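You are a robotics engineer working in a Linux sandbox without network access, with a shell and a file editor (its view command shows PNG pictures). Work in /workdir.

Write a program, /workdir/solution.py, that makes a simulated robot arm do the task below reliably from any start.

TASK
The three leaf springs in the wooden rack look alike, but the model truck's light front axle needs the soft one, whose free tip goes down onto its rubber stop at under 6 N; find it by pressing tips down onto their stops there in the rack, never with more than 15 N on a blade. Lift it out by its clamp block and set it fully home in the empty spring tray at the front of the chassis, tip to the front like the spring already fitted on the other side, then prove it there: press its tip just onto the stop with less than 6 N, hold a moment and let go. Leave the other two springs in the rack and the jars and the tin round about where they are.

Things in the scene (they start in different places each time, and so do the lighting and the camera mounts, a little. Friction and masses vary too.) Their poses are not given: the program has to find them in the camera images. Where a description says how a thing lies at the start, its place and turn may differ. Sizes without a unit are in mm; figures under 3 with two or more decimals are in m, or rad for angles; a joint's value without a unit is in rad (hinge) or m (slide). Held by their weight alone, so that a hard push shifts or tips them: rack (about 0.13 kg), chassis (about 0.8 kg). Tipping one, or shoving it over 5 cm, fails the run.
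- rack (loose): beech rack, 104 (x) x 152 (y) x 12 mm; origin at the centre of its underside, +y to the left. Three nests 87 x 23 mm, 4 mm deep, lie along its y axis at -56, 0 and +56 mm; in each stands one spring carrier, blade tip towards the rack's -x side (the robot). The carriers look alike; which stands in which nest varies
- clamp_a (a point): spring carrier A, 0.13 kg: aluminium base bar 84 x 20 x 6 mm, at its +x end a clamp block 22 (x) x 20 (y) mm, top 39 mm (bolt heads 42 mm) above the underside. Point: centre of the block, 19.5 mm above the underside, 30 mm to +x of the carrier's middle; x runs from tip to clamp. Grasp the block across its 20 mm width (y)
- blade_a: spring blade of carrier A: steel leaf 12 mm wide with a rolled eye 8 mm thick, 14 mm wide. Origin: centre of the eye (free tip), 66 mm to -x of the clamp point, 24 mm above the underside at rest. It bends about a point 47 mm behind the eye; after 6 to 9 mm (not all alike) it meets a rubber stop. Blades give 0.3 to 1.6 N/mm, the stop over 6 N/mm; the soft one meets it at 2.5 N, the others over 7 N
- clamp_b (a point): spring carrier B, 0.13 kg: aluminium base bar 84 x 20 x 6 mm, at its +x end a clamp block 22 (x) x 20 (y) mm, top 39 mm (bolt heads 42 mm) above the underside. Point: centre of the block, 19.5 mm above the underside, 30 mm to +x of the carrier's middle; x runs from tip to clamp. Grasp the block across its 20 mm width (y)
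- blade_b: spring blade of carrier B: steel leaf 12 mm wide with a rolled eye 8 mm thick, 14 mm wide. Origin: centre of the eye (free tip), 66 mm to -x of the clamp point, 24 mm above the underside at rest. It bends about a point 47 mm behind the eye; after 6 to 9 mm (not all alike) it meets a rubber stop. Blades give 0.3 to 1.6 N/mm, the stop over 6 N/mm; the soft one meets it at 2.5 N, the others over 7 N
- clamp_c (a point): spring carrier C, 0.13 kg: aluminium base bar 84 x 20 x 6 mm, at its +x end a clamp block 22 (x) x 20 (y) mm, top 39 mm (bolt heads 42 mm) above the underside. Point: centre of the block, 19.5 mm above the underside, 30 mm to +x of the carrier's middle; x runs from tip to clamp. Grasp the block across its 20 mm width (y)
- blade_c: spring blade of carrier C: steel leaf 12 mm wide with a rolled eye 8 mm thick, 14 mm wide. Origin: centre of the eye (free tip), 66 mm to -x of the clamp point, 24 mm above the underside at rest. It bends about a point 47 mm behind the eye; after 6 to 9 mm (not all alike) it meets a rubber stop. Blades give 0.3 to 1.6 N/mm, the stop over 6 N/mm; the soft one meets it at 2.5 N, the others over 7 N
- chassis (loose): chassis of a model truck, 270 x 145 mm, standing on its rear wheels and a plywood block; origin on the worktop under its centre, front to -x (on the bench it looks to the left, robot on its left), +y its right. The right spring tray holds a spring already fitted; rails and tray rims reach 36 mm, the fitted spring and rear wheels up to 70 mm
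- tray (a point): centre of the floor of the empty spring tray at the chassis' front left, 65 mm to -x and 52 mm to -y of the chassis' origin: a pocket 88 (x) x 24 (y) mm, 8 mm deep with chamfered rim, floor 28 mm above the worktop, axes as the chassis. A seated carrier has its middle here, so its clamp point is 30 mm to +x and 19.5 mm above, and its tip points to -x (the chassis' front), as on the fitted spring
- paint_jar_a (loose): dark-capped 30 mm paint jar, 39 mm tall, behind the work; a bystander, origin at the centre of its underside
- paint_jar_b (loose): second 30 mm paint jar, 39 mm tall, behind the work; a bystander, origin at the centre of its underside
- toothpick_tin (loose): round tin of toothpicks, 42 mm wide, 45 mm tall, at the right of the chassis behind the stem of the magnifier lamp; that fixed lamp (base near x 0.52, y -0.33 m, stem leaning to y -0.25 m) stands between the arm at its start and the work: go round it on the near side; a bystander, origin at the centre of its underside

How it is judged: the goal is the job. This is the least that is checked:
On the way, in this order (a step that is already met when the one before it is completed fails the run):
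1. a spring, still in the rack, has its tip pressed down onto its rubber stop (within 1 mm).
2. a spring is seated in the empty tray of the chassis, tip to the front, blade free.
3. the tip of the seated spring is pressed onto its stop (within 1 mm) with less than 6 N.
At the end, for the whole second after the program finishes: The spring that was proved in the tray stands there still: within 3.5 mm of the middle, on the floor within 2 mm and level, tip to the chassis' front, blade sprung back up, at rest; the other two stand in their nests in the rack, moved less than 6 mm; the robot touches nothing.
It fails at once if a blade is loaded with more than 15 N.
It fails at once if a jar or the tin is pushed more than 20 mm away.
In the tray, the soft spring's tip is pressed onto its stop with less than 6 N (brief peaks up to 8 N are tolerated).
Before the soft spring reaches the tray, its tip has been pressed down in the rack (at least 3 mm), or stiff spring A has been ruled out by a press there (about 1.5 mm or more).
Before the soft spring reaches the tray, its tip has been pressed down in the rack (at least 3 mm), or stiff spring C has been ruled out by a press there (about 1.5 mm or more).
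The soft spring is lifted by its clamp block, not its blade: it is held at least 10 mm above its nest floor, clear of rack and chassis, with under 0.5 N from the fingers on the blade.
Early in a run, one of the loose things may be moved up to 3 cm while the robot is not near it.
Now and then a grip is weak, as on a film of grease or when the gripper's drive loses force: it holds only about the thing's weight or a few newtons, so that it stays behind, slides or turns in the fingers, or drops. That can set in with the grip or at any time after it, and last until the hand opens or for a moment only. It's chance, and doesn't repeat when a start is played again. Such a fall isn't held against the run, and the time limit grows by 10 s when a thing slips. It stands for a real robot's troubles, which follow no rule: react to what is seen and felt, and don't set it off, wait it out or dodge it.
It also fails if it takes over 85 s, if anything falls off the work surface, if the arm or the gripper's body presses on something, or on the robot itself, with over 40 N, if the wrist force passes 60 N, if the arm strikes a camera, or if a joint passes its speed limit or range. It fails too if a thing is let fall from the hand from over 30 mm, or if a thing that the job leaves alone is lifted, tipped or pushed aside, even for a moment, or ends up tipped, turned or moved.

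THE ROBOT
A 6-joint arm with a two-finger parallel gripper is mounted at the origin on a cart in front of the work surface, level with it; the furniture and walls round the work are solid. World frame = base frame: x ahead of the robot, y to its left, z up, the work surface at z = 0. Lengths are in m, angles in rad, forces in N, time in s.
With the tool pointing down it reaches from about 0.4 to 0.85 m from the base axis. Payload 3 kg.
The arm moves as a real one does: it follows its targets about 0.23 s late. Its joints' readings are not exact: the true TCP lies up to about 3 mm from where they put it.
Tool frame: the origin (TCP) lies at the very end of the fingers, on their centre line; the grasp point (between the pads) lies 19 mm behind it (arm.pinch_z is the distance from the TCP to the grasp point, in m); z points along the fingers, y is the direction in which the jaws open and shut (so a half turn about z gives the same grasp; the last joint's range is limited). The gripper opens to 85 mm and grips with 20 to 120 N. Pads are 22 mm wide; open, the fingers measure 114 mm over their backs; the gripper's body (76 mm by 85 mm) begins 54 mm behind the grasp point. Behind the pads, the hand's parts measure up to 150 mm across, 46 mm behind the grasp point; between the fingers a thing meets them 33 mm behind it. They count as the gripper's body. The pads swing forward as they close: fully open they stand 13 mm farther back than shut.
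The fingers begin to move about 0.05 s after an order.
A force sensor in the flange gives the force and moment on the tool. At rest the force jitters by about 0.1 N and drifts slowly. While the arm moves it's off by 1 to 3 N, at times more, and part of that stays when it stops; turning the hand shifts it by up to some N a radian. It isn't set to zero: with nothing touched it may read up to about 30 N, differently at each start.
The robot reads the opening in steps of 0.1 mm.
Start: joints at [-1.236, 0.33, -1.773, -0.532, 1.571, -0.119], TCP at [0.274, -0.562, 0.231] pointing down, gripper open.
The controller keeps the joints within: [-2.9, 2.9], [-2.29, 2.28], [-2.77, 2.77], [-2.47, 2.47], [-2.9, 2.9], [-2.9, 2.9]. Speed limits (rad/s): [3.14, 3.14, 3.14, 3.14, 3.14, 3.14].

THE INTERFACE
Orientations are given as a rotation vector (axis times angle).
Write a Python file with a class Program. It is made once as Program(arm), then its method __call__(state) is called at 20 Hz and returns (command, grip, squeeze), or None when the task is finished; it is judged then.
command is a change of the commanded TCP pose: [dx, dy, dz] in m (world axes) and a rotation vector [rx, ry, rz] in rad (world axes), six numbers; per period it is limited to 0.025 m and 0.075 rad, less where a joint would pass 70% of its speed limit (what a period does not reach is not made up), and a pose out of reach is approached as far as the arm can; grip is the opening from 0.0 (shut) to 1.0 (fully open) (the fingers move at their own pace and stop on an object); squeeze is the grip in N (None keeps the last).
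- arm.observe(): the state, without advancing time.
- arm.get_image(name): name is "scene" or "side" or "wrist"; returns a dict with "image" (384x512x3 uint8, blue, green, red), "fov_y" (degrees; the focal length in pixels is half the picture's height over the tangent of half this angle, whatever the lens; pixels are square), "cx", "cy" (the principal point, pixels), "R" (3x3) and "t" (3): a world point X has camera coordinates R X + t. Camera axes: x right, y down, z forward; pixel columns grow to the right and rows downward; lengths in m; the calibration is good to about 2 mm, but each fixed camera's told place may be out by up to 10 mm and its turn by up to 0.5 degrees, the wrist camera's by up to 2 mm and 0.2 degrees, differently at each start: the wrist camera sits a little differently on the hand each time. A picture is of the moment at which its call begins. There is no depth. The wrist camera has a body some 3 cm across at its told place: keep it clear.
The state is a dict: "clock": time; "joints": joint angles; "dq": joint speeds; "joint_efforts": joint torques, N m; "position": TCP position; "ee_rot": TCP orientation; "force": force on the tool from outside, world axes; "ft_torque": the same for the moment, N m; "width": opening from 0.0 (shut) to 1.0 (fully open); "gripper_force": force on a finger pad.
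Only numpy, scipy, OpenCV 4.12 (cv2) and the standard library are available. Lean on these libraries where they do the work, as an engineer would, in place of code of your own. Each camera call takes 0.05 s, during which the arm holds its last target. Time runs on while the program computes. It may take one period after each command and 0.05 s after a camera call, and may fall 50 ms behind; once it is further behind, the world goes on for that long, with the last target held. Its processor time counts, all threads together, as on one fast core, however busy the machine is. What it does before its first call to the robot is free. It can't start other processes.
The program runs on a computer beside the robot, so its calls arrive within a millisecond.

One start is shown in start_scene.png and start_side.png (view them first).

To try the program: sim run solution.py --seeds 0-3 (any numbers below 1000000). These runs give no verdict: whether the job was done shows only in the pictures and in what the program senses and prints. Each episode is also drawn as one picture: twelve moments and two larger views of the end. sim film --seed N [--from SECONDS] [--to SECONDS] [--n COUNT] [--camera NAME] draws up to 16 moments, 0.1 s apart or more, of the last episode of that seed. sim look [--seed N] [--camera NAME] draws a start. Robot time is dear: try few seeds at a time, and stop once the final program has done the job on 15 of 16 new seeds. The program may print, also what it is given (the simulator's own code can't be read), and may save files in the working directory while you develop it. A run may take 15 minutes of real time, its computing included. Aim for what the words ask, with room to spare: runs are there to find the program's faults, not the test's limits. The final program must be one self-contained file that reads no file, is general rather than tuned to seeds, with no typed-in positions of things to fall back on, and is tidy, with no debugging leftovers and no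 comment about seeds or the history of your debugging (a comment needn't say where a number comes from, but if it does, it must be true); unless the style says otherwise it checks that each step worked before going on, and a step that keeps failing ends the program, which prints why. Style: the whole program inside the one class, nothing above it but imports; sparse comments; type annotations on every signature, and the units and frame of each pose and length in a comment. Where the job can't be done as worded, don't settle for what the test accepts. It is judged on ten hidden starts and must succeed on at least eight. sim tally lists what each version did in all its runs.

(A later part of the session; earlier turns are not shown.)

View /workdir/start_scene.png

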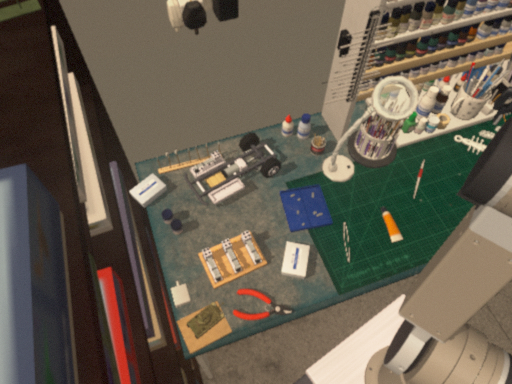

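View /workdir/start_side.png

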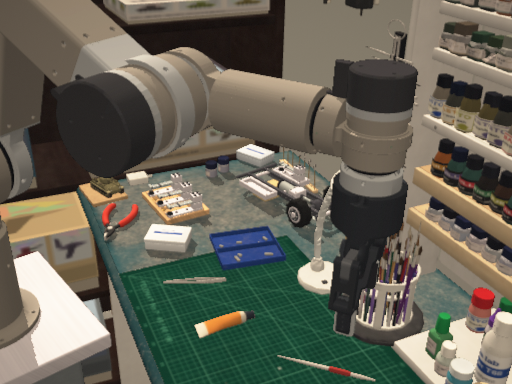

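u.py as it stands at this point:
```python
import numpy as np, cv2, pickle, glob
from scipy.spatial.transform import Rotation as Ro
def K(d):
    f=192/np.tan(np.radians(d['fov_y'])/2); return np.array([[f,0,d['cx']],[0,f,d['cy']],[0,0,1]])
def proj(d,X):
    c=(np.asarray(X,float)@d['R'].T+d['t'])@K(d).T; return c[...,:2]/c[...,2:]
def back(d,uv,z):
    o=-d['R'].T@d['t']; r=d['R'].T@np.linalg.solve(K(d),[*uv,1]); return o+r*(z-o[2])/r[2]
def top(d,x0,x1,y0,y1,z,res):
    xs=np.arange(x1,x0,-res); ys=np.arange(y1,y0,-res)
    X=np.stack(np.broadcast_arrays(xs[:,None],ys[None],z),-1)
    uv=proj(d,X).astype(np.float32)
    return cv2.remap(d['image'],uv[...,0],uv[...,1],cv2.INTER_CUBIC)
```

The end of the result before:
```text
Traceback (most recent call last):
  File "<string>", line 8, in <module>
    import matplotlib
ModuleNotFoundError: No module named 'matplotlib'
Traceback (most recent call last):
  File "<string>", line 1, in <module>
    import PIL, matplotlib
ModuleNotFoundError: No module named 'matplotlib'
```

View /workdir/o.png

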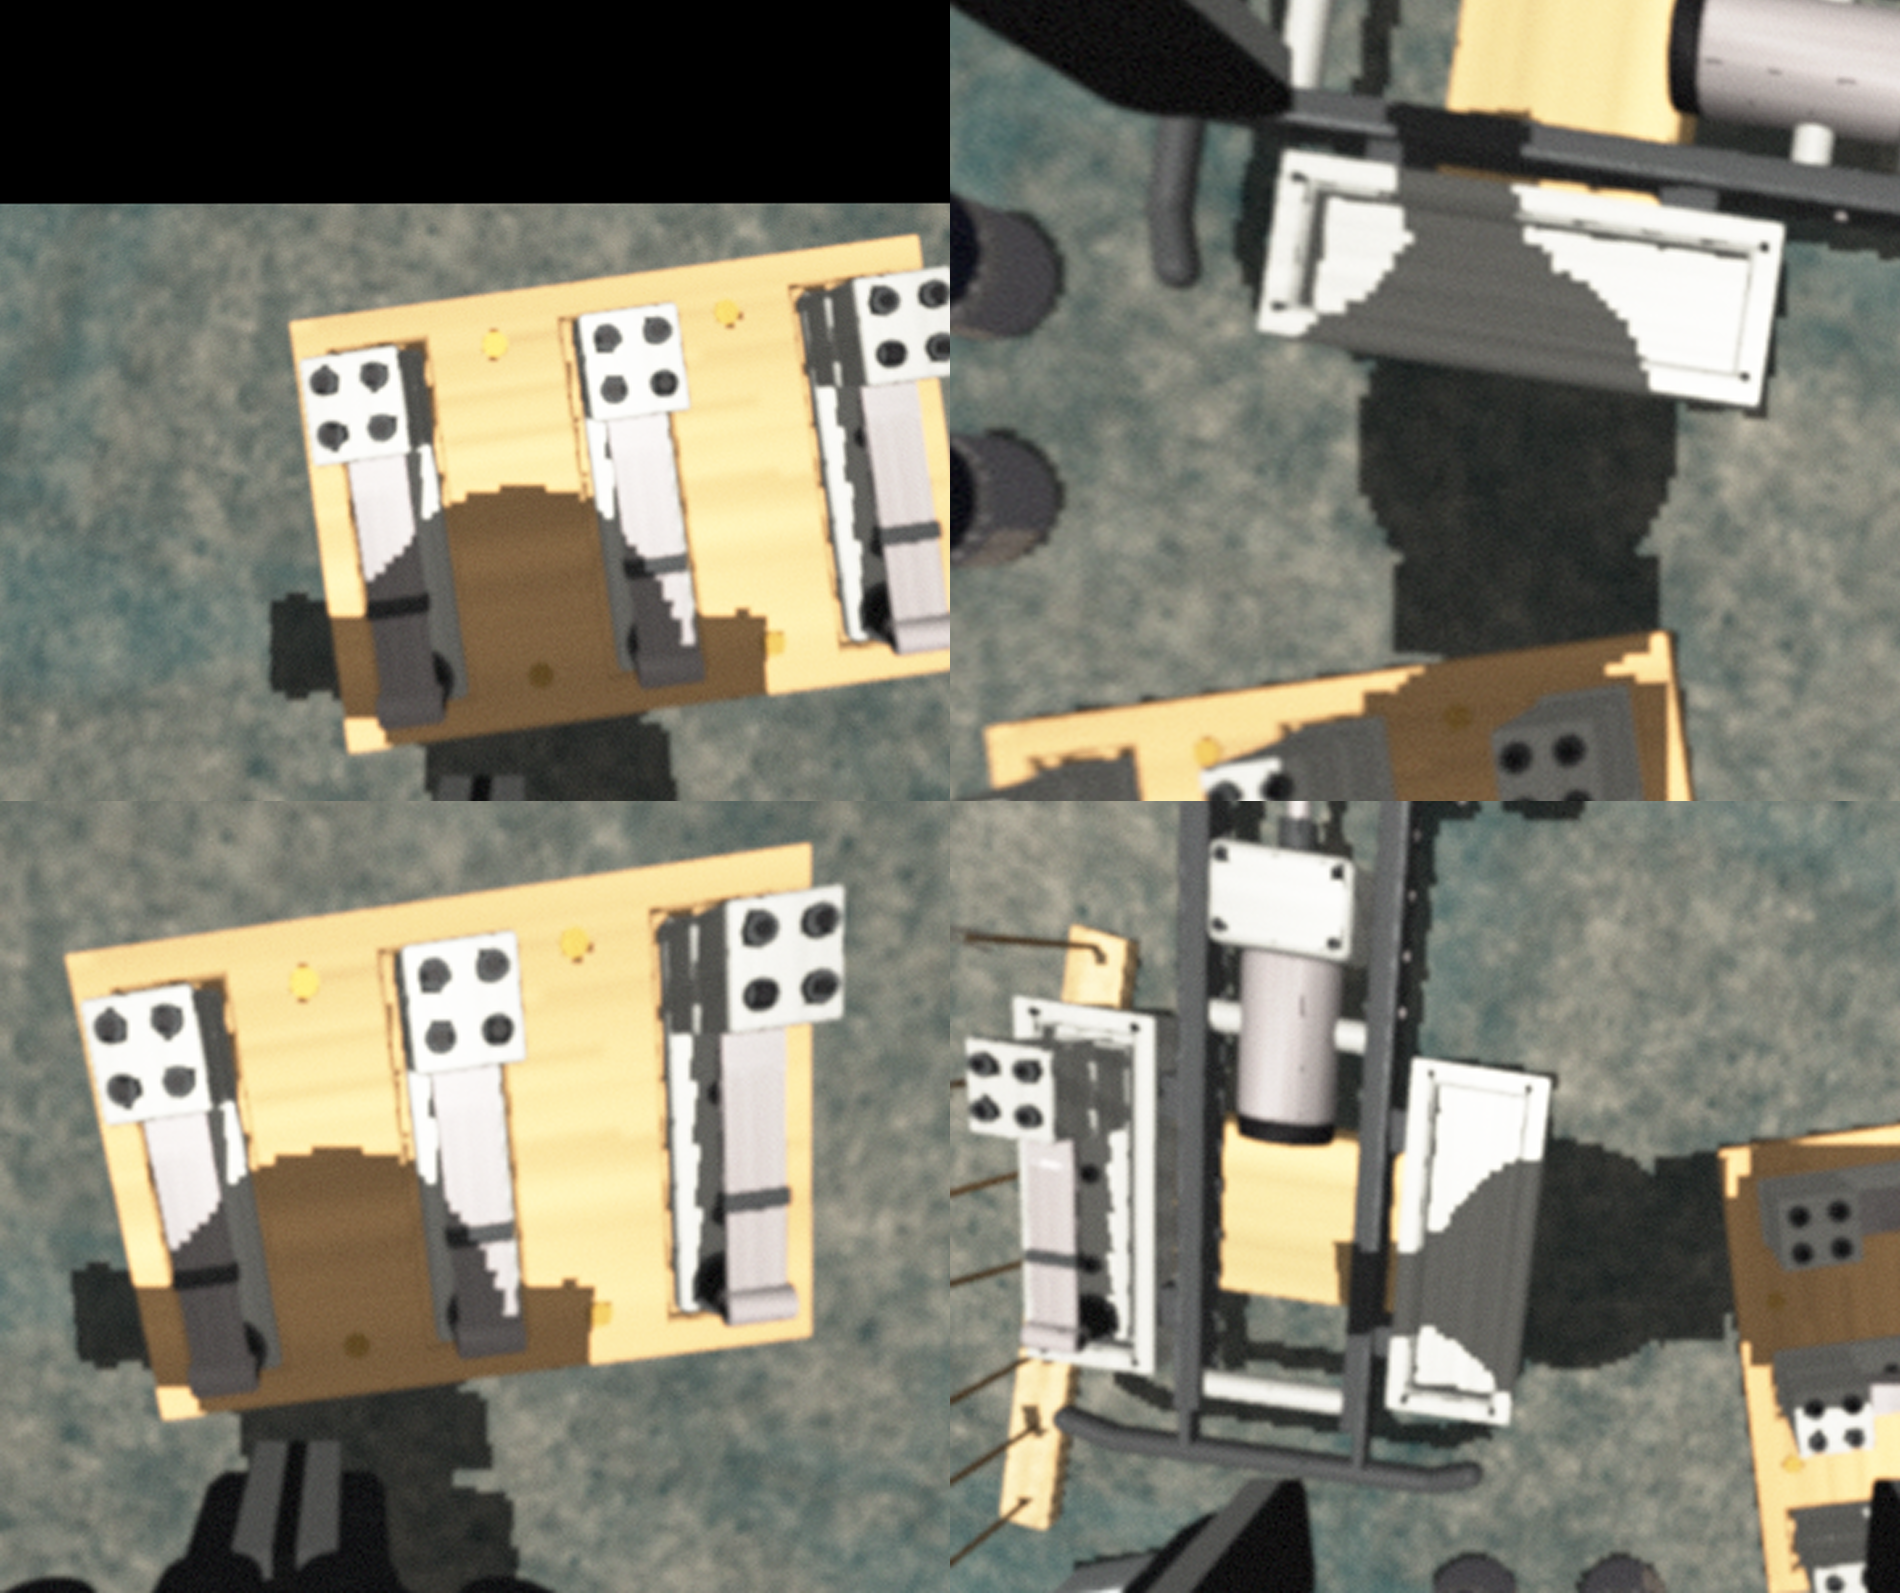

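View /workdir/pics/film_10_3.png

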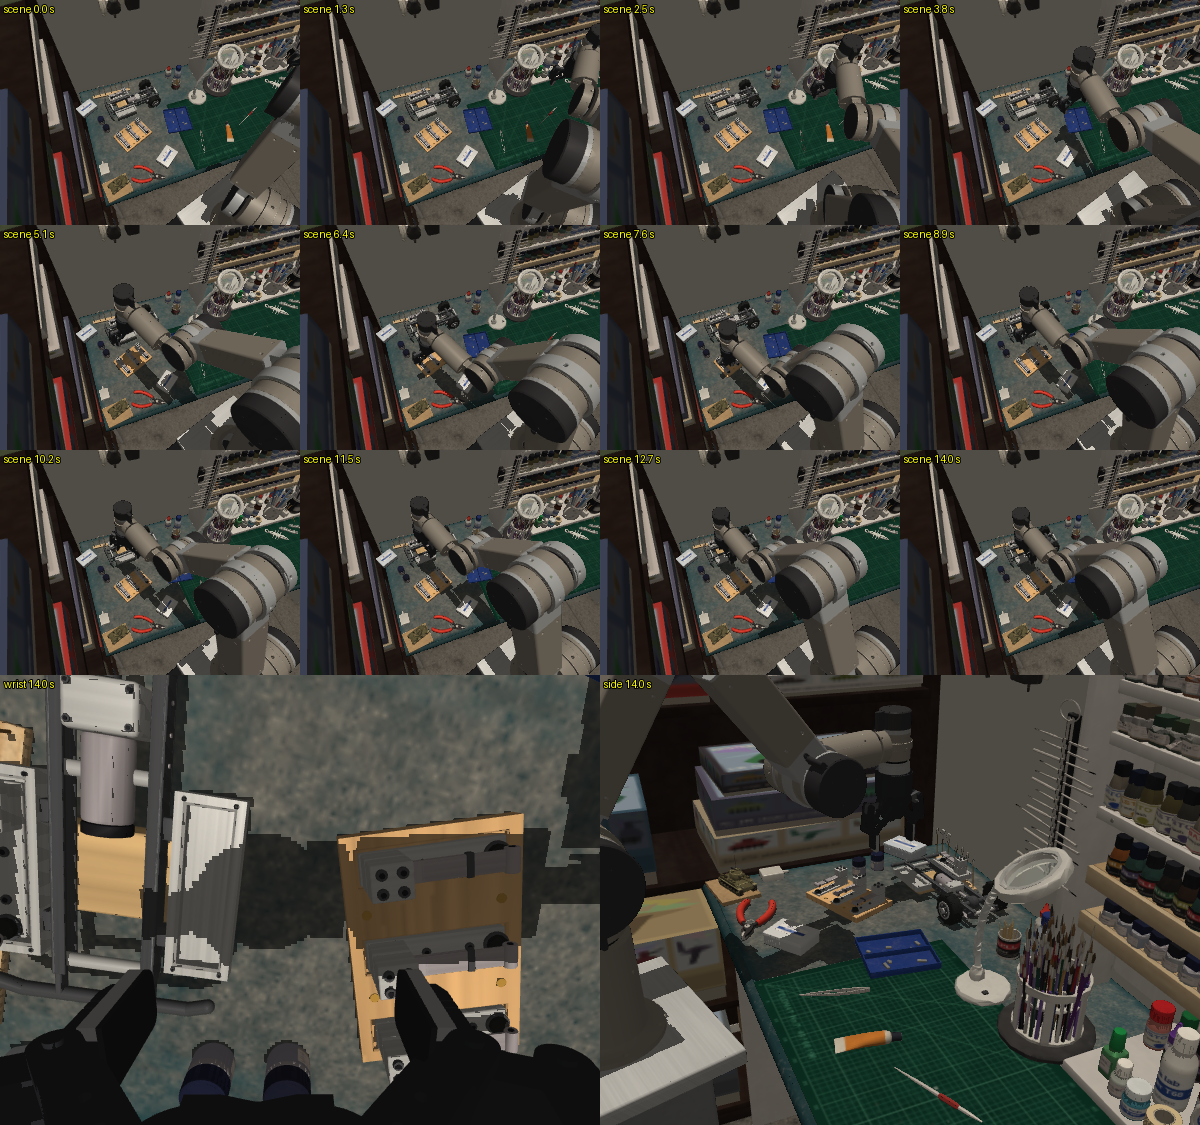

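```bash
cd /workdir; cat > p2.py <<'E'
class Program(Base):
    name='e2'
    def run(s):
        s.grip=0
        yield from s.move((.33,-.3,.25),-.6,v=.4)
        yield from s.move((.42,-.05,.22),0,v=.4)
        yaw=np.radians(8.45); ex=np.array([np.cos(yaw),np.sin(yaw),0]); ey=np.array([-ex[1],ex[0],0]); c=np.array([.5678,.123,0]); Z=np.array([0,0,1.])
        yield from s.move(c-.09*ex+.085*Z,yaw); yield from s.wait(.8); s.snap()
        for k,v in ((-1,.004),(0,.002),(1,.004)):
            t=c-.068*ex+k*.056*ey
            yield from s.move(t+.06*Z); yield from s.move(t+.042*Z); yield from s.wait(.6); s.snap()
            s.tag='p%d'%k; f=[]
            for i in range(6): yield from s.wait(.05); f.append(s.st['force'][2])
            f0=np.mean(f)
            while s.st['force'][2]-f0<7.5 and s.p[2]>.022: yield s.step(s.p-Z*v/20,s.r)
            yield from s.wait(1.); s.snap()
            while s.p[2]<.042: yield s.step(s.p+Z*.008/20,s.r)
            yield from s.wait(.6); s.tag=''
            yield from s.move(t+.06*Z)
        s.grip=36/85
        yield from s.move(c+.07*Z); yield from s.wait(.5); s.snap()
        yield from s.move(c+.022*Z,v=.08); yield from s.wait(.5); s.snap()
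        s.tag='g'; s.grip=0; s.sq=60; yield from s.wait(1); s.snap()
        yield from s.move(c+.07*Z,v=.08); yield from s.wait(.6); s.snap()
        yield from s.move(c+.0225*Z,v=.05); yield from s.wait(.5); s.grip=36/85; yield from s.wait(.6); s.tag=''
        yield from s.move(c+.1*Z)
        yield from s.move((.675,.135,.11),-1.72); yield from s.wait(.6); s.snap()
E
cat base.py p2.py > t.py; sim run t.py --seeds 3
python3 -c "
from u import *
L,I=pickle.load(open(sorted(glob.glob('d/e2_*'))[-1],'rb'))
im=[d['image'] for d in I]
cv2.imwrite('o.png',np.vstack([np.hstack(im[i:i+4]) for i in (0,4,8)]))
for tag in ('p-1','p0','p1','g'):
    l=[a for a in L if a['tag']==tag]; f0=l[3]['force']; print(tag)
    for a in l[::3]: print('%.2f c%.2f z%.2f'%(a['clock'],a['cmd'][2]*1e3,a['position'][2]*1e3),(a['force']-f0).round(2),(a['ft_torque']-l[3]['ft_torque']).round(3),round(a['width']*85,1),round(a['gripper_force'],1))
"
```

View /workdir/o.png

```text
seed 3: ran (49.05 s)
  peaks (forces smoothed over 0.04 s; joint_speed as a share of its limit): {'wrist_N': 9.62, 'joint_speed': 0.28}
  printed:
    0 4.25 [-0.05916723 -0.24074535  0.51237766] [ 0.07  0.41 -2.38 -1.22  1.57 -0.07] [1.82 0.53 0.41]
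    1 5.55 [ 0.10618129 -0.19275817  0.7054149 ] [-0.03  0.59 -2.32 -1.34  1.57 -0.18] [2.81 0.02 0.35]
    2 10.25 [ 0.00969713 -0.24391219  0.7987684 ] [-0.03  0.64 -2.32 -1.39  1.57 -0.18] [3.88 0.23 8.8 ]
    3 14.05 [-1.22453854 -0.35712502 -0.01139168] [ 0.08  0.59 -2.32 -1.34  1.57 -0.07] [2.32 0.29 0.82]
    4 23.35 [ 0.49890549 -0.17546577  1.03521964] [ 0.08  0.65 -2.31 -1.39  1.57 -0.07] [ 0.45  0.04 10.33]
    5 27.45 [-0.04290019 -0.25265155  0.65624224] [ 0.19  0.6  -2.29 -1.32  1.57  0.04] [ 1.72 -0.29 -0.01]
    6 32.75 [ 0.37695443 -0.35219668  0.84951394] [ 0.19  0.66 -2.29 -1.38  1.57  0.04] [0.77 0.09 8.1 ]
    7 36.7 [-0.6654751   0.6547908   1.01437826] [ 0.09  0.58 -2.08 -1.1   1.57 -0.06] [2.06 0.82 0.32]
    8 38.2 [-0.69743537 -0.22757454  0.19616529] [ 0.08  0.72 -2.08 -1.24  1.57 -0.06] [ 2.04 -0.33  0.99]
    9 39.25 [ 0.38085419 -0.13608464  0.84691755] [ 0.08  0.73 -2.08 -1.24  1.57 -0.06] [ 1.67 -0.34  0.12]
    10 40.85 [ 0.03245164 -0.1546664   0.49205376] [ 0.08  0.59 -2.08 -1.1   1.57 -0.06] [ 2.08  0.27 -1.38]
    11 47.7 [ 0.16961796 -0.5585247   0.74362656] [ 0.09  0.68 -1.67 -0.77  1.57  1.81] [ 4.08 -1.34  0.81]
seed 3 drawn, picture: /workdir/pics/film_11_3.png
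1 run
p-1
5.65 c42.00 z42.65 [-0.06  0.09 -0.07] [-0.001 -0.01  -0.011] 0.0 0.0
5.80 c42.00 z42.60 [0. 0. 0.] [0. 0. 0.] 0.0 0.0
5.95 c41.80 z42.59 [-0.04 -0.02  0.07] [ 0.007  0.02  -0.021] 0.0 0.0
6.10 c41.20 z42.43 [-0.13  0.15  0.07] [ 0.008 -0.007 -0.004] 0.0 0.0
6.25 c40.60 z41.98 [-0.48 -0.08  0.69] [ 0.003  0.006 -0.006] 0.0 0.0
6.40 c40.00 z41.41 [-0.25  0.32  0.35] [ 0.017  0.015 -0.019] 0.0 0.0
6.55 c39.40 z40.80 [-0.69  0.3   0.53] [ 0.013  0.008 -0.022] 0.0 0.0
6.70 c38.80 z40.18 [-0.72  0.42  1.2 ] [ 0.015  0.01  -0.022] 0.0 0.0
6.85 c38.20 z39.57 [-1.28  0.16  0.37] [-0.003  0.021 -0.005] 0.0 0.0
7.00 c37.60 z38.94 [-1.   -0.19  0.67] [ 0.012  0.011 -0.024] 0.0 0.0
7.15 c37.00 z38.33 [-0.67 -0.41  0.03] [-0.01  -0.004 -0.02 ] 0.0 0.0
7.30 c36.40 z38.08 [-0.83 -0.36 -0.13] [ 0.008  0.008 -0.022] 0.0 0.0
7.45 c35.80 z37.43 [-1.33 -0.19 -0.05] [ 0.007  0.04  -0.021] 0.0 0.0
7.60 c35.20 z36.82 [-0.75 -0.67  0.16] [-0.006  0.003 -0.032] 0.0 0.0
7.75 c34.60 z36.19 [-0.6  -0.14  0.  ] [ 0.018  0.006 -0.018] 0.0 0.0
7.90 c34.00 z35.56 [-0.78 -0.25  0.11] [-0.002  0.017 -0.02 ] 0.0 0.0
8.05 c33.40 z34.95 [-0.63 -0.3   0.72] [-0.001  0.035 -0.011] 0.0 0.2
8.20 c32.80 z34.36 [-1.07 -0.61  0.99] [-0.034  0.072 -0.022] 0.0 0.6
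8.35 c32.20 z33.75 [-0.83 -0.66  2.03] [-0.032  0.07  -0.029] 0.0 1.1
8.50 c31.60 z33.15 [-1.32 -0.61  2.58] [-0.028  0.054 -0.024] 0.0 1.5
8.65 c31.00 z32.53 [-0.28 -0.14  3.57] [-0.027 -0.018 -0.003] 0.0 1.9
8.80 c30.40 z31.93 [-0.15  0.3   4.62] [-0.011 -0.137 -0.015] 0.0 2.3
8.95 c29.80 z31.33 [0.53 0.21 5.6 ] [-0.016 -0.279  0.006] -0.0 2.8
9.10 c29.20 z30.76 [1.09 0.3  6.31] [-0.02  -0.317 -0.002] -0.0 3.2
9.25 c28.60 z30.21 [ 0.44 -0.08  7.53] [-0.009 -0.35  -0.017] -0.0 3.6
9.40 c28.60 z29.69 [ 0.6  -0.17  7.86] [ 0.019 -0.373 -0.02 ] -0.0 4.0
9.55 c28.60 z29.48 [ 0.72 -0.05  8.5 ] [ 0.006 -0.387 -0.023] -0.0 4.1
9.70 c28.60 z29.41 [ 0.51 -0.08  8.52] [ 0.012 -0.404 -0.008] -0.0 4.2
9.85 c28.60 z29.39 [1.04 0.15 8.61] [-0.005 -0.4   -0.032] -0.0 4.2
10.00 c28.60 z29.39 [ 0.81 -0.06  8.47] [ 0.    -0.389 -0.035] -0.0 4.2
10.15 c28.60 z29.39 [ 1.05 -0.05  8.47] [ 0.    -0.406 -0.025] -0.0 4.2
10.35 c29.00 z29.38 [ 0.89 -0.12  8.56] [ 0.011 -0.389 -0.032] -0.0 4.2
10.50 c30.20 z29.38 [0.94 0.04 8.96] [-0.012 -0.403 -0.029] -0.0 4.2
10.65 c31.40 z29.38 [0.73 0.11 8.42] [ 0.009 -0.38  -0.014] -0.0 4.2
10.80 c32.60 z29.39 [0.9  0.13 8.66] [ 0.014 -0.384 -0.005] -0.0 4.2
10.95 c33.80 z30.33 [-0.78  0.28  6.71] [-0.008 -0.038 -0.024] -0.0 3.5
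11.10 c35.00 z31.43 [-0.62 -0.35  5.02] [-0.02   0.05  -0.012] -0.0 2.7
11.25 c36.20 z32.71 [-0.3   0.17  2.6 ] [ 0.027 -0.164 -0.019] -0.0 1.8
11.40 c37.40 z34.91 [-0.6   0.09 -0.59] [ 0.036 -0.02  -0.024] -0.0 0.2
11.55 c38.60 z36.97 [-0.88 -0.33 -0.82] [ 0.016  0.031 -0.027] 0.0 0.0
11.70 c39.80 z38.64 [-1.16 -0.39 -0.98] [-0.004  0.03  -0.019] 0.0 0.0
11.85 c41.00 z40.04 [-0.83 -0.24 -1.23] [0.01  0.031 0.002] 0.0 0.0
12.00 c42.20 z41.33 [-0.43  0.2  -1.03] [ 0.016  0.025 -0.021] 0.0 0.0
12.15 c42.20 z42.47 [-0.68 -0.07 -1.04] [ 0.011  0.019 -0.03 ] 0.0 0.0
12.30 c42.20 z42.97 [-0.67 -0.13 -1.01] [-0.002  0.026 -0.02 ] 0.0 0.0
12.45 c42.20 z43.10 [-0.68 -0.45 -0.76] [ 0.018  0.023 -0.008] 0.0 0.0
12.60 c42.20 z43.14 [-0.69 -0.12 -0.73] [ 0.013  0.022 -0.012] 0.0 0.0
p0
14.15 c42.00 z41.90 [-0.25  0.56  0.42] [-0.021 -0.021  0.026] 0.0 0.0
14.30 c42.00 z42.35 [0. 0. 0.] [0. 0. 0.] 0.0 0.0
14.45 c41.90 z42.42 [-0.18 -0.03 -0.25] [-0.021 -0.039  0.012] 0.0 0.0
14.60 c41.60 z42.32 [-0.74  0.06 -0.39] [-0.02   0.003  0.013] 0.0 0.0
14.75 c41.30 z42.34 [-0.87  0.51 -0.45] [-0.015 -0.012  0.002] 0.0 0.0
14.90 c41.00 z42.01 [-1.03 -0.06 -0.36] [-0.022  0.008  0.017] 0.0 0.0
15.05 c40.70 z41.68 [-1.12 -0.51 -0.29] [-0.     0.008 -0.002] 0.0 0.0
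15.20 c40.40 z41.36 [-0.42 -0.35  0.11] [-0.017 -0.007  0.003] 0.0 0.0
15.35 c40.10 z41.05 [-0.44 -0.06  0.13] [-0.004 -0.006  0.014] 0.0 0.0
15.50 c39.80 z40.73 [ 0.    0.06 -0.02] [-0.012 -0.029  0.01 ] 0.0 0.0
15.65 c39.50 z40.43 [0.34 0.14 0.41] [-0.027 -0.023  0.02 ] 0.0 0.0
15.80 c39.20 z40.11 [ 0.7  -0.21  0.56] [-0.008 -0.018  0.   ] 0.0 0.0
15.95 c38.90 z40.16 [ 0.01 -0.02  0.57] [-0.013 -0.024  0.005] 0.0 0.0
16.10 c38.60 z39.84 [ 0.13 -0.06 -0.02] [-0.013  0.009 -0.002] 0.0 0.0
16.25 c38.30 z39.53 [-0.28 -0.1   0.62] [-0.019 -0.013  0.013] 0.0 0.0
16.40 c38.00 z39.23 [-0.43 -0.42  0.62] [-0.027 -0.015  0.016] 0.0 0.0
16.55 c37.70 z38.91 [-0.39 -0.12  0.32] [-0.011 -0.01   0.002] 0.0 0.0
16.70 c37.40 z38.60 [-0.6  -0.03  0.46] [-0.025 -0.013  0.004] 0.0 0.0
16.85 c37.10 z38.29 [-0.8  -0.12 -0.18] [-0.005  0.001  0.02 ] 0.0 0.0
17.00 c36.80 z37.98 [-0.7   0.42  0.49] [-0.017 -0.017  0.007] 0.0 0.0
17.15 c36.50 z37.67 [-0.1   0.32  0.6 ] [-0.011 -0.032  0.036] 0.0 0.0
17.30 c36.20 z37.35 [0.02 0.49 0.75] [-0.006 -0.032  0.025] 0.0 0.0
17.45 c35.90 z37.04 [-0.13  0.66  0.58] [-0.01  -0.016  0.036] 0.0 0.0
17.60 c35.60 z36.73 [0.11 0.7  0.62] [ 0.003 -0.027  0.021] 0.0 0.0
17.75 c35.30 z36.42 [0.19 0.56 0.67] [ 0.001 -0.025  0.02 ] 0.0 0.0
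17.90 c35.00 z36.10 [0.11 0.47 0.58] [-0.007 -0.03   0.009] 0.0 0.0
18.05 c34.70 z35.79 [-0.09  0.26  0.39] [ 0.004 -0.024  0.015] 0.0 0.0
18.20 c34.40 z35.47 [ 0.57 -0.05  0.88] [-0.014 -0.019  0.016] 0.0 0.0
18.35 c34.10 z35.16 [0.81 0.03 1.1 ] [-0.027 -0.034  0.012] 0.0 0.0
18.50 c33.80 z34.85 [ 0.77 -0.5   0.6 ] [-0.017 -0.038 -0.003] 0.0 0.0
18.65 c33.50 z34.54 [ 0.92 -0.14  0.48] [-0.015 -0.033  0.028] 0.0 0.1
18.80 c33.20 z34.23 [0.59 0.32 0.62] [-0.025 -0.049  0.008] 0.0 0.1
18.95 c32.90 z33.92 [0.58 0.25 0.54] [-0.019 -0.06  -0.002] 0.0 0.2
19.10 c32.60 z33.60 [0.81 0.14 0.78] [-0.01  -0.075  0.021] 0.0 0.2
19.25 c32.30 z33.29 [0.46 0.   1.28] [-0.021 -0.097 -0.011] 0.0 0.3
19.40 c32.00 z32.98 [ 0.41 -0.34  1.28] [-0.004 -0.105 -0.007] 0.0 0.3
19.55 c31.70 z32.65 [ 0.61 -0.18  1.27] [-0.005 -0.115  0.01 ] 0.0 0.4
19.70 c31.40 z32.34 [0.96 0.14 1.7 ] [-0.002 -0.143  0.021] 0.0 0.4
19.85 c31.10 z32.02 [ 0.92 -0.03  1.69] [ 0.002 -0.117  0.01 ] 0.0 0.5
20.00 c30.80 z31.70 [0.59 1.04 2.56] [ 0.025 -0.141  0.003] 0.0 0.6
20.15 c30.50 z31.38 [0.29 0.28 1.84] [ 0.011 -0.131  0.028] 0.0 0.6
20.30 c30.20 z31.07 [-0.02  0.5   2.03] [-0.01  -0.12   0.018] 0.0 0.7
20.45 c29.90 z30.75 [-0.18  0.27  1.66] [-0.01  -0.144  0.008] 0.0 0.7
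20.60 c29.60 z30.43 [0.43 0.3  1.86] [ 0.01  -0.154  0.019] 0.0 0.8
20.75 c29.30 z30.11 [0.12 0.28 2.23] [ 0.005 -0.163  0.011] 0.0 0.8
20.90 c29.00 z29.79 [0.66 0.13 1.83] [ 0.009 -0.131 -0.   ] 0.0 0.9
21.05 c28.70 z29.47 [0.75 0.25 2.14] [ 0.009 -0.132  0.015] 0.0 0.9
21.20 c28.40 z29.15 [0.9  0.48 2.45] [ 0.017 -0.163 -0.002] 0.0 1.0
21.35 c28.10 z29.10 [-0.84 -0.16  2.61] [-0.025  0.103  0.021] 0.0 1.0
21.50 c27.80 z28.83 [-0.37 -0.21  2.66] [-0.033  0.064  0.012] 0.0 1.0
21.65 c27.50 z28.54 [-0.42 -0.38  2.51] [-0.028  0.041  0.01 ] 0.0 1.1
21.80 c27.20 z28.25 [ 0.1  -0.07  3.03] [-0.016 -0.021  0.01 ] 0.0 1.1
21.95 c26.90 z27.96 [0.16 0.05 3.44] [-0.001 -0.054  0.002] 0.0 1.2
22.10 c26.60 z27.67 [0.28 0.36 3.22] [ 0.014 -0.087  0.032] 0.0 1.3
22.25 c26.30 z27.46 [-0.74  0.32  5.69] [-0.02   0.125  0.007] -0.0 2.6
22.40 c26.10 z27.28 [-1.91  0.24  8.25] [-0.033  0.262  0.033] -0.0 3.8
22.55 c26.10 z27.19 [-1.76 -0.11  9.56] [-0.041  0.308  0.002] -0.0 4.4
22.70 c26.10 z27.14 [-2.24  0.14 10.01] [-0.034  0.328  0.019] -0.0 4.6
22.85 c26.10 z27.14 [-1.98  0.29 10.32] [-0.033  0.327  0.02 ] -0.0 4.7
23.00 c26.10 z27.14 [-2.16 -0.02 10.16] [-0.032  0.326  0.018] -0.0 4.7
23.15 c26.10 z27.13 [-1.99  0.15  9.99] [-0.047  0.314  0.023] -0.0 4.7
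23.30 c26.10 z27.14 [-1.71 -0.03 10.05] [-0.044  0.341  0.01 ] -0.0 4.7
23.50 c26.90 z27.14 [-1.77 -0.06  9.95] [-0.029  0.323  0.009] -0.0 4.7
23.65 c28.10 z27.13 [-1.86  0.34 10.21] [-0.059  0.321  0.022] -0.0 4.7
23.80 c29.30 z27.14 [-1.9   0.25 10.3 ] [-0.054  0.329  0.011] -0.0 4.7
23.95 c30.50 z27.42 [-1.27  0.79  6.93] [-0.02   0.202  0.012] -0.0 2.9
24.10 c31.70 z28.57 [0.67 0.53 2.12] [-0.011 -0.111  0.006] -0.0 1.0
24.25 c32.90 z30.96 [-0.9   0.78  1.16] [-0.014  0.09   0.02 ] -0.0 0.6
24.40 c34.10 z32.94 [-0.55  0.48  0.38] [-0.011  0.049  0.018] -0.0 0.3
24.55 c35.30 z34.49 [-0.08  0.19 -0.37] [0.004 0.016 0.019] -0.0 0.1
24.70 c36.50 z35.88 [ 0.26 -0.06 -0.24] [-0.004  0.006  0.019] 0.0 0.0
24.85 c37.70 z37.19 [-0.2   0.34 -0.8 ] [ 0.    -0.004  0.023] 0.0 0.0
25.00 c38.90 z38.45 [-0.14  0.86 -0.44] [ 0.011 -0.008  0.015] 0.0 0.0
25.15 c40.10 z39.18 [ 0.02  0.85 -0.12] [-0.019 -0.002  0.009] 0.0 0.0
25.30 c41.30 z40.23 [ 0.18  0.53 -0.43] [-0.003 -0.009  0.013] 0.0 0.0
25.45 c42.10 z41.37 [ 0.04  0.44 -0.22] [-0.002 -0.016  0.015] 0.0 0.0
25.60 c42.10 z42.27 [-0.01  0.13 -0.99] [ 0.001 -0.031  0.006] 0.0 0.0
25.75 c42.10 z42.57 [-0.    0.31 -0.54] [-0.002 -0.032  0.009] 0.0 0.0
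25.90 c42.10 z42.64 [ 0.    0.04 -0.27] [-0.013 -0.016 -0.003] 0.0 0.0
p1
27.55 c42.00 z42.59 [-0.27  0.43 -0.04] [-0.002  0.01  -0.007] 0.0 0.0
27.70 c42.00 z42.57 [0. 0. 0.] [0. 0. 0.] 0.0 0.0
27.85 c41.80 z42.56 [-0.04 -0.2  -0.06] [-0.014  0.013 -0.002] 0.0 0.0
28.00 c41.20 z42.42 [ 0.2  -0.23 -0.  ] [-0.007  0.018 -0.011] 0.0 0.0
28.15 c40.60 z41.99 [0.01 0.35 0.17] [ 0.    -0.005 -0.034] 0.0 0.0
28.30 c40.00 z41.43 [0.27 0.16 0.36] [-0.006 -0.019 -0.013] 0.0 0.0
28.45 c39.40 z40.84 [0.8  0.72 0.14] [ 0.015 -0.009 -0.019] 0.0 0.0
28.60 c38.80 z40.25 [0.91 0.61 0.46] [ 0.008 -0.016 -0.014] 0.0 0.0
28.75 c38.20 z39.64 [1.13 0.88 0.4 ] [-0.007 -0.011 -0.013] 0.0 0.0
28.90 c37.60 z39.05 [1.13 0.97 0.45] [ 0.014 -0.023  0.001] 0.0 0.0
29.05 c37.00 z38.45 [0.75 0.85 0.55] [ 0.002 -0.021 -0.009] 0.0 0.0
29.20 c36.40 z37.85 [0.47 1.01 0.38] [ 0.016 -0.007 -0.008] 0.0 0.0
29.35 c35.80 z37.25 [0.36 0.74 0.64] [ 0.007 -0.001 -0.029] 0.0 0.0
29.50 c35.20 z36.65 [0.81 0.96 0.84] [ 0.003 -0.011 -0.004] 0.0 0.0
29.65 c34.60 z36.06 [1.13 0.8  0.71] [ 0.003 -0.012  0.002] 0.0 0.0
29.80 c34.00 z35.44 [0.59 1.01 1.35] [ 0.007 -0.04   0.001] 0.0 0.0
29.95 c33.40 z34.85 [0.73 0.77 1.67] [-0.006  0.019 -0.013] 0.0 0.2
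30.10 c32.80 z34.30 [0.46 0.68 2.39] [ 0.011  0.032 -0.008] 0.0 0.5
30.25 c32.20 z33.71 [0.04 0.68 2.57] [0.001 0.079 0.011] 0.0 0.7
30.40 c31.60 z33.12 [0.15 0.45 3.  ] [ 0.003  0.104 -0.006] 0.0 1.0
30.55 c31.00 z32.51 [-0.09 -0.1   2.77] [-0.014  0.121 -0.015] 0.0 1.3
30.70 c30.40 z31.93 [-0.38  0.64  3.89] [-0.015  0.147  0.002] 0.0 1.5
30.85 c29.80 z31.33 [-0.81  0.52  4.61] [-0.011  0.197 -0.01 ] -0.0 1.8
31.00 c29.20 z30.73 [-0.41  0.82  5.28] [-0.003  0.188 -0.011] -0.0 2.1
31.15 c28.60 z30.13 [-0.04  0.59  5.57] [-0.011  0.179  0.003] -0.0 2.3
31.30 c28.00 z29.55 [-0.41  0.56  6.09] [-0.015  0.179 -0.025] -0.0 2.6
31.45 c27.40 z28.99 [-0.35  0.43  6.59] [-0.028  0.217 -0.004] -0.0 2.9
31.60 c26.80 z28.41 [-1.05  0.5   7.31] [-0.025  0.229  0.006] -0.0 3.1
31.75 c26.20 z27.86 [-0.76  0.14  7.63] [-0.039  0.259 -0.01 ] -0.0 3.4
31.90 c26.20 z27.36 [-0.95  0.4   7.97] [-0.046  0.275 -0.006] -0.0 3.6
32.05 c26.20 z27.13 [-0.76  0.71  7.9 ] [-0.043  0.279 -0.025] -0.0 3.7
32.20 c26.20 z27.07 [-1.    0.57  7.96] [-0.049  0.301 -0.006] -0.0 3.7
32.35 c26.20 z27.05 [-1.16  0.62  8.08] [-0.039  0.283 -0.013] -0.0 3.7
32.50 c26.20 z27.04 [-1.08  0.55  7.88] [-0.041  0.303  0.005] -0.0 3.7
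32.65 c26.20 z27.05 [-1.18  0.42  8.11] [-0.045  0.296  0.007] -0.0 3.7
32.85 c26.60 z27.04 [-1.3   0.39  7.98] [-0.05   0.292 -0.001] -0.0 3.7
33.00 c27.80 z27.04 [-1.15  0.38  8.18] [-0.056  0.287 -0.009] -0.0 3.7
33.15 c29.00 z27.04 [-1.01  0.32  8.01] [-0.049  0.285 -0.018] -0.0 3.7
33.30 c30.20 z27.04 [-0.88  0.81  7.97] [-0.046  0.296 -0.005] -0.0 3.7
33.45 c31.40 z28.15 [0.38 0.1  6.77] [ 0.023 -0.025 -0.02 ] -0.0 3.3
33.60 c32.60 z29.25 [-1.03  0.44  5.22] [-0.008  0.212 -0.029] -0.0 2.7
33.75 c33.80 z30.49 [0.25 0.58 4.01] [ 0.018  0.026 -0.005] -0.0 2.2
33.90 c35.00 z32.74 [-0.34  0.89  2.42] [-0.007  0.108  0.   ] -0.0 1.1
34.05 c36.20 z34.83 [0.22 0.71 0.2 ] [-0.029  0.057 -0.013] -0.0 0.2
34.20 c37.40 z36.55 [0.99 0.64 0.13] [ 0.007 -0.011 -0.007] 0.0 0.0
34.35 c38.60 z38.00 [ 1.36  1.28 -0.  ] [ 0.02  -0.023 -0.005] 0.0 0.0
34.50 c39.80 z39.33 [ 0.68  0.88 -0.56] [ 0.007 -0.003 -0.001] 0.0 0.0
34.65 c41.00 z40.58 [1.53 1.21 0.13] [ 0.008 -0.077 -0.008] 0.0 0.0
34.80 c42.20 z41.20 [ 0.85  1.11 -0.05] [ 0.011 -0.015 -0.007] 0.0 0.0
34.95 c42.20 z42.20 [ 1.09  0.74 -0.23] [-0.005 -0.021 -0.003] 0.0 0.0
35.10 c42.20 z42.64 [ 0.27  0.44 -0.22] [-0.014 -0.006 -0.016] 0.0 0.0
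35.25 c42.20 z42.74 [ 0.49  0.6  -0.29] [ 0.002 -0.022 -0.014] 0.0 0.0
35.40 c42.20 z42.76 [ 0.61  0.5  -0.22] [ 0.007 -0.004 -0.007] 0.0 0.0
g
38.30 c22.00 z22.52 [ 1.19 -0.86 -1.59] [-0.108 -0.194  0.003] 36.0 0.0
38.45 c22.00 z22.83 [0. 0. 0.] [0. 0. 0.] 18.7 60.4
38.60 c22.00 z22.85 [ 0.18 -0.91 -2.87] [-0.114 -0.058 -0.005] 18.7 60.1
38.75 c22.00 z22.85 [ 0.42 -0.91 -2.91] [-0.119 -0.049 -0.017] 18.7 60.1
38.90 c22.00 z22.85 [ 0.31 -0.86 -2.64] [-0.121 -0.062  0.011] 18.7 60.1
39.05 c22.00 z22.85 [ 0.38 -1.09 -2.77] [-0.099 -0.072 -0.004] 18.7 60.1
39.20 c22.00 z22.84 [ 0.41 -1.08 -2.76] [-0.116 -0.04   0.004] 18.7 60.1
39.40 c23.48 z22.85 [ 0.3  -1.02 -2.73] [-0.131 -0.074 -0.013] 18.7 60.1
39.55 c30.22 z22.84 [ 0.36 -0.77 -2.71] [-0.138 -0.053 -0.014] 18.7 60.1
39.70 c40.36 z26.57 [ 0.57 -0.72 -4.32] [-0.092 -0.156 -0.004] 18.7 60.0
39.85 c51.64 z36.65 [ 0.34 -0.46 -4.93] [-0.082 -0.198  0.01 ] 18.7 60.0
40.00 c61.78 z48.08 [ 0.37  0.1  -3.94] [-0.091 -0.192  0.015] 18.7 60.0
40.15 c68.52 z58.51 [ 0.57 -0.87 -4.53] [-0.086 -0.18   0.005] 18.7 60.0
40.30 c70.00 z66.12 [ 0.69  0.51 -4.69] [-0.105 -0.159  0.004] 18.7 60.0
40.45 c70.00 z69.59 [ 1.31 -0.83 -3.88] [-0.089 -0.176  0.001] 18.7 60.0
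40.60 c70.00 z70.14 [ 0.93 -0.46 -4.12] [-0.101 -0.196  0.01 ] 18.7 60.0
40.75 c70.00 z70.43 [ 0.57 -0.41 -3.97] [-0.106 -0.198  0.001] 18.7 60.0
40.95 c69.83 z70.52 [ 0.64 -0.39 -3.9 ] [-0.084 -0.181  0.013] 18.7 60.0
41.10 c67.54 z70.52 [ 0.72 -0.38 -3.98] [-0.088 -0.193  0.015] 18.7 60.0
41.25 c63.03 z70.52 [ 0.67 -0.2  -3.89] [-0.069 -0.2   -0.   ] 18.7 60.0
41.40 c56.95 z67.63 [ 1.21 -0.33 -3.06] [-0.093 -0.199 -0.001] 18.7 60.0
41.55 c49.92 z60.87 [ 1.2   0.1  -3.81] [-0.106 -0.19   0.   ] 18.7 60.0
41.70 c42.58 z53.82 [ 0.04 -1.   -3.65] [-0.088 -0.19   0.015] 18.7 60.0
41.85 c35.55 z46.51 [ 1.11 -0.92 -3.17] [-0.088 -0.214  0.01 ] 18.7 60.0
42.00 c29.47 z39.24 [ 0.75 -0.49 -3.68] [-0.087 -0.177  0.001] 18.7 60.0
42.15 c24.96 z32.57 [ 1.02 -0.22 -3.41] [-0.108 -0.191  0.001] 18.7 60.0
42.30 c22.67 z27.17 [ 1.82  0.32 -3.58] [-0.099 -0.202  0.016] 18.7 60.0
42.45 c22.50 z23.78 [ 1.28 -0.15 -4.36] [-0.105 -0.189  0.022] 18.7 60.0
42.60 c22.50 z22.81 [ 0.12 -0.05  2.33] [-0.119 -0.019  0.009] 18.7 60.6
42.75 c22.50 z22.78 [-0.86 -0.17  6.37] [-0.128  0.139  0.014] 18.7 61.1
42.90 c22.50 z22.77 [-0.88 -0.11  7.1 ] [-0.146  0.153  0.012] 18.7 61.2
43.05 c22.50 z22.31 [ 0.45 -0.14 -2.68] [-0.089 -0.154  0.011] 35.8 0.0
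43.20 c22.50 z22.98 [ 1.19  0.23 -1.58] [-0.071 -0.173  0.011] 36.0 0.0
43.35 c22.50 z23.16 [ 0.53  0.06 -1.73] [-0.098 -0.162  0.007] 36.0 0.0
```

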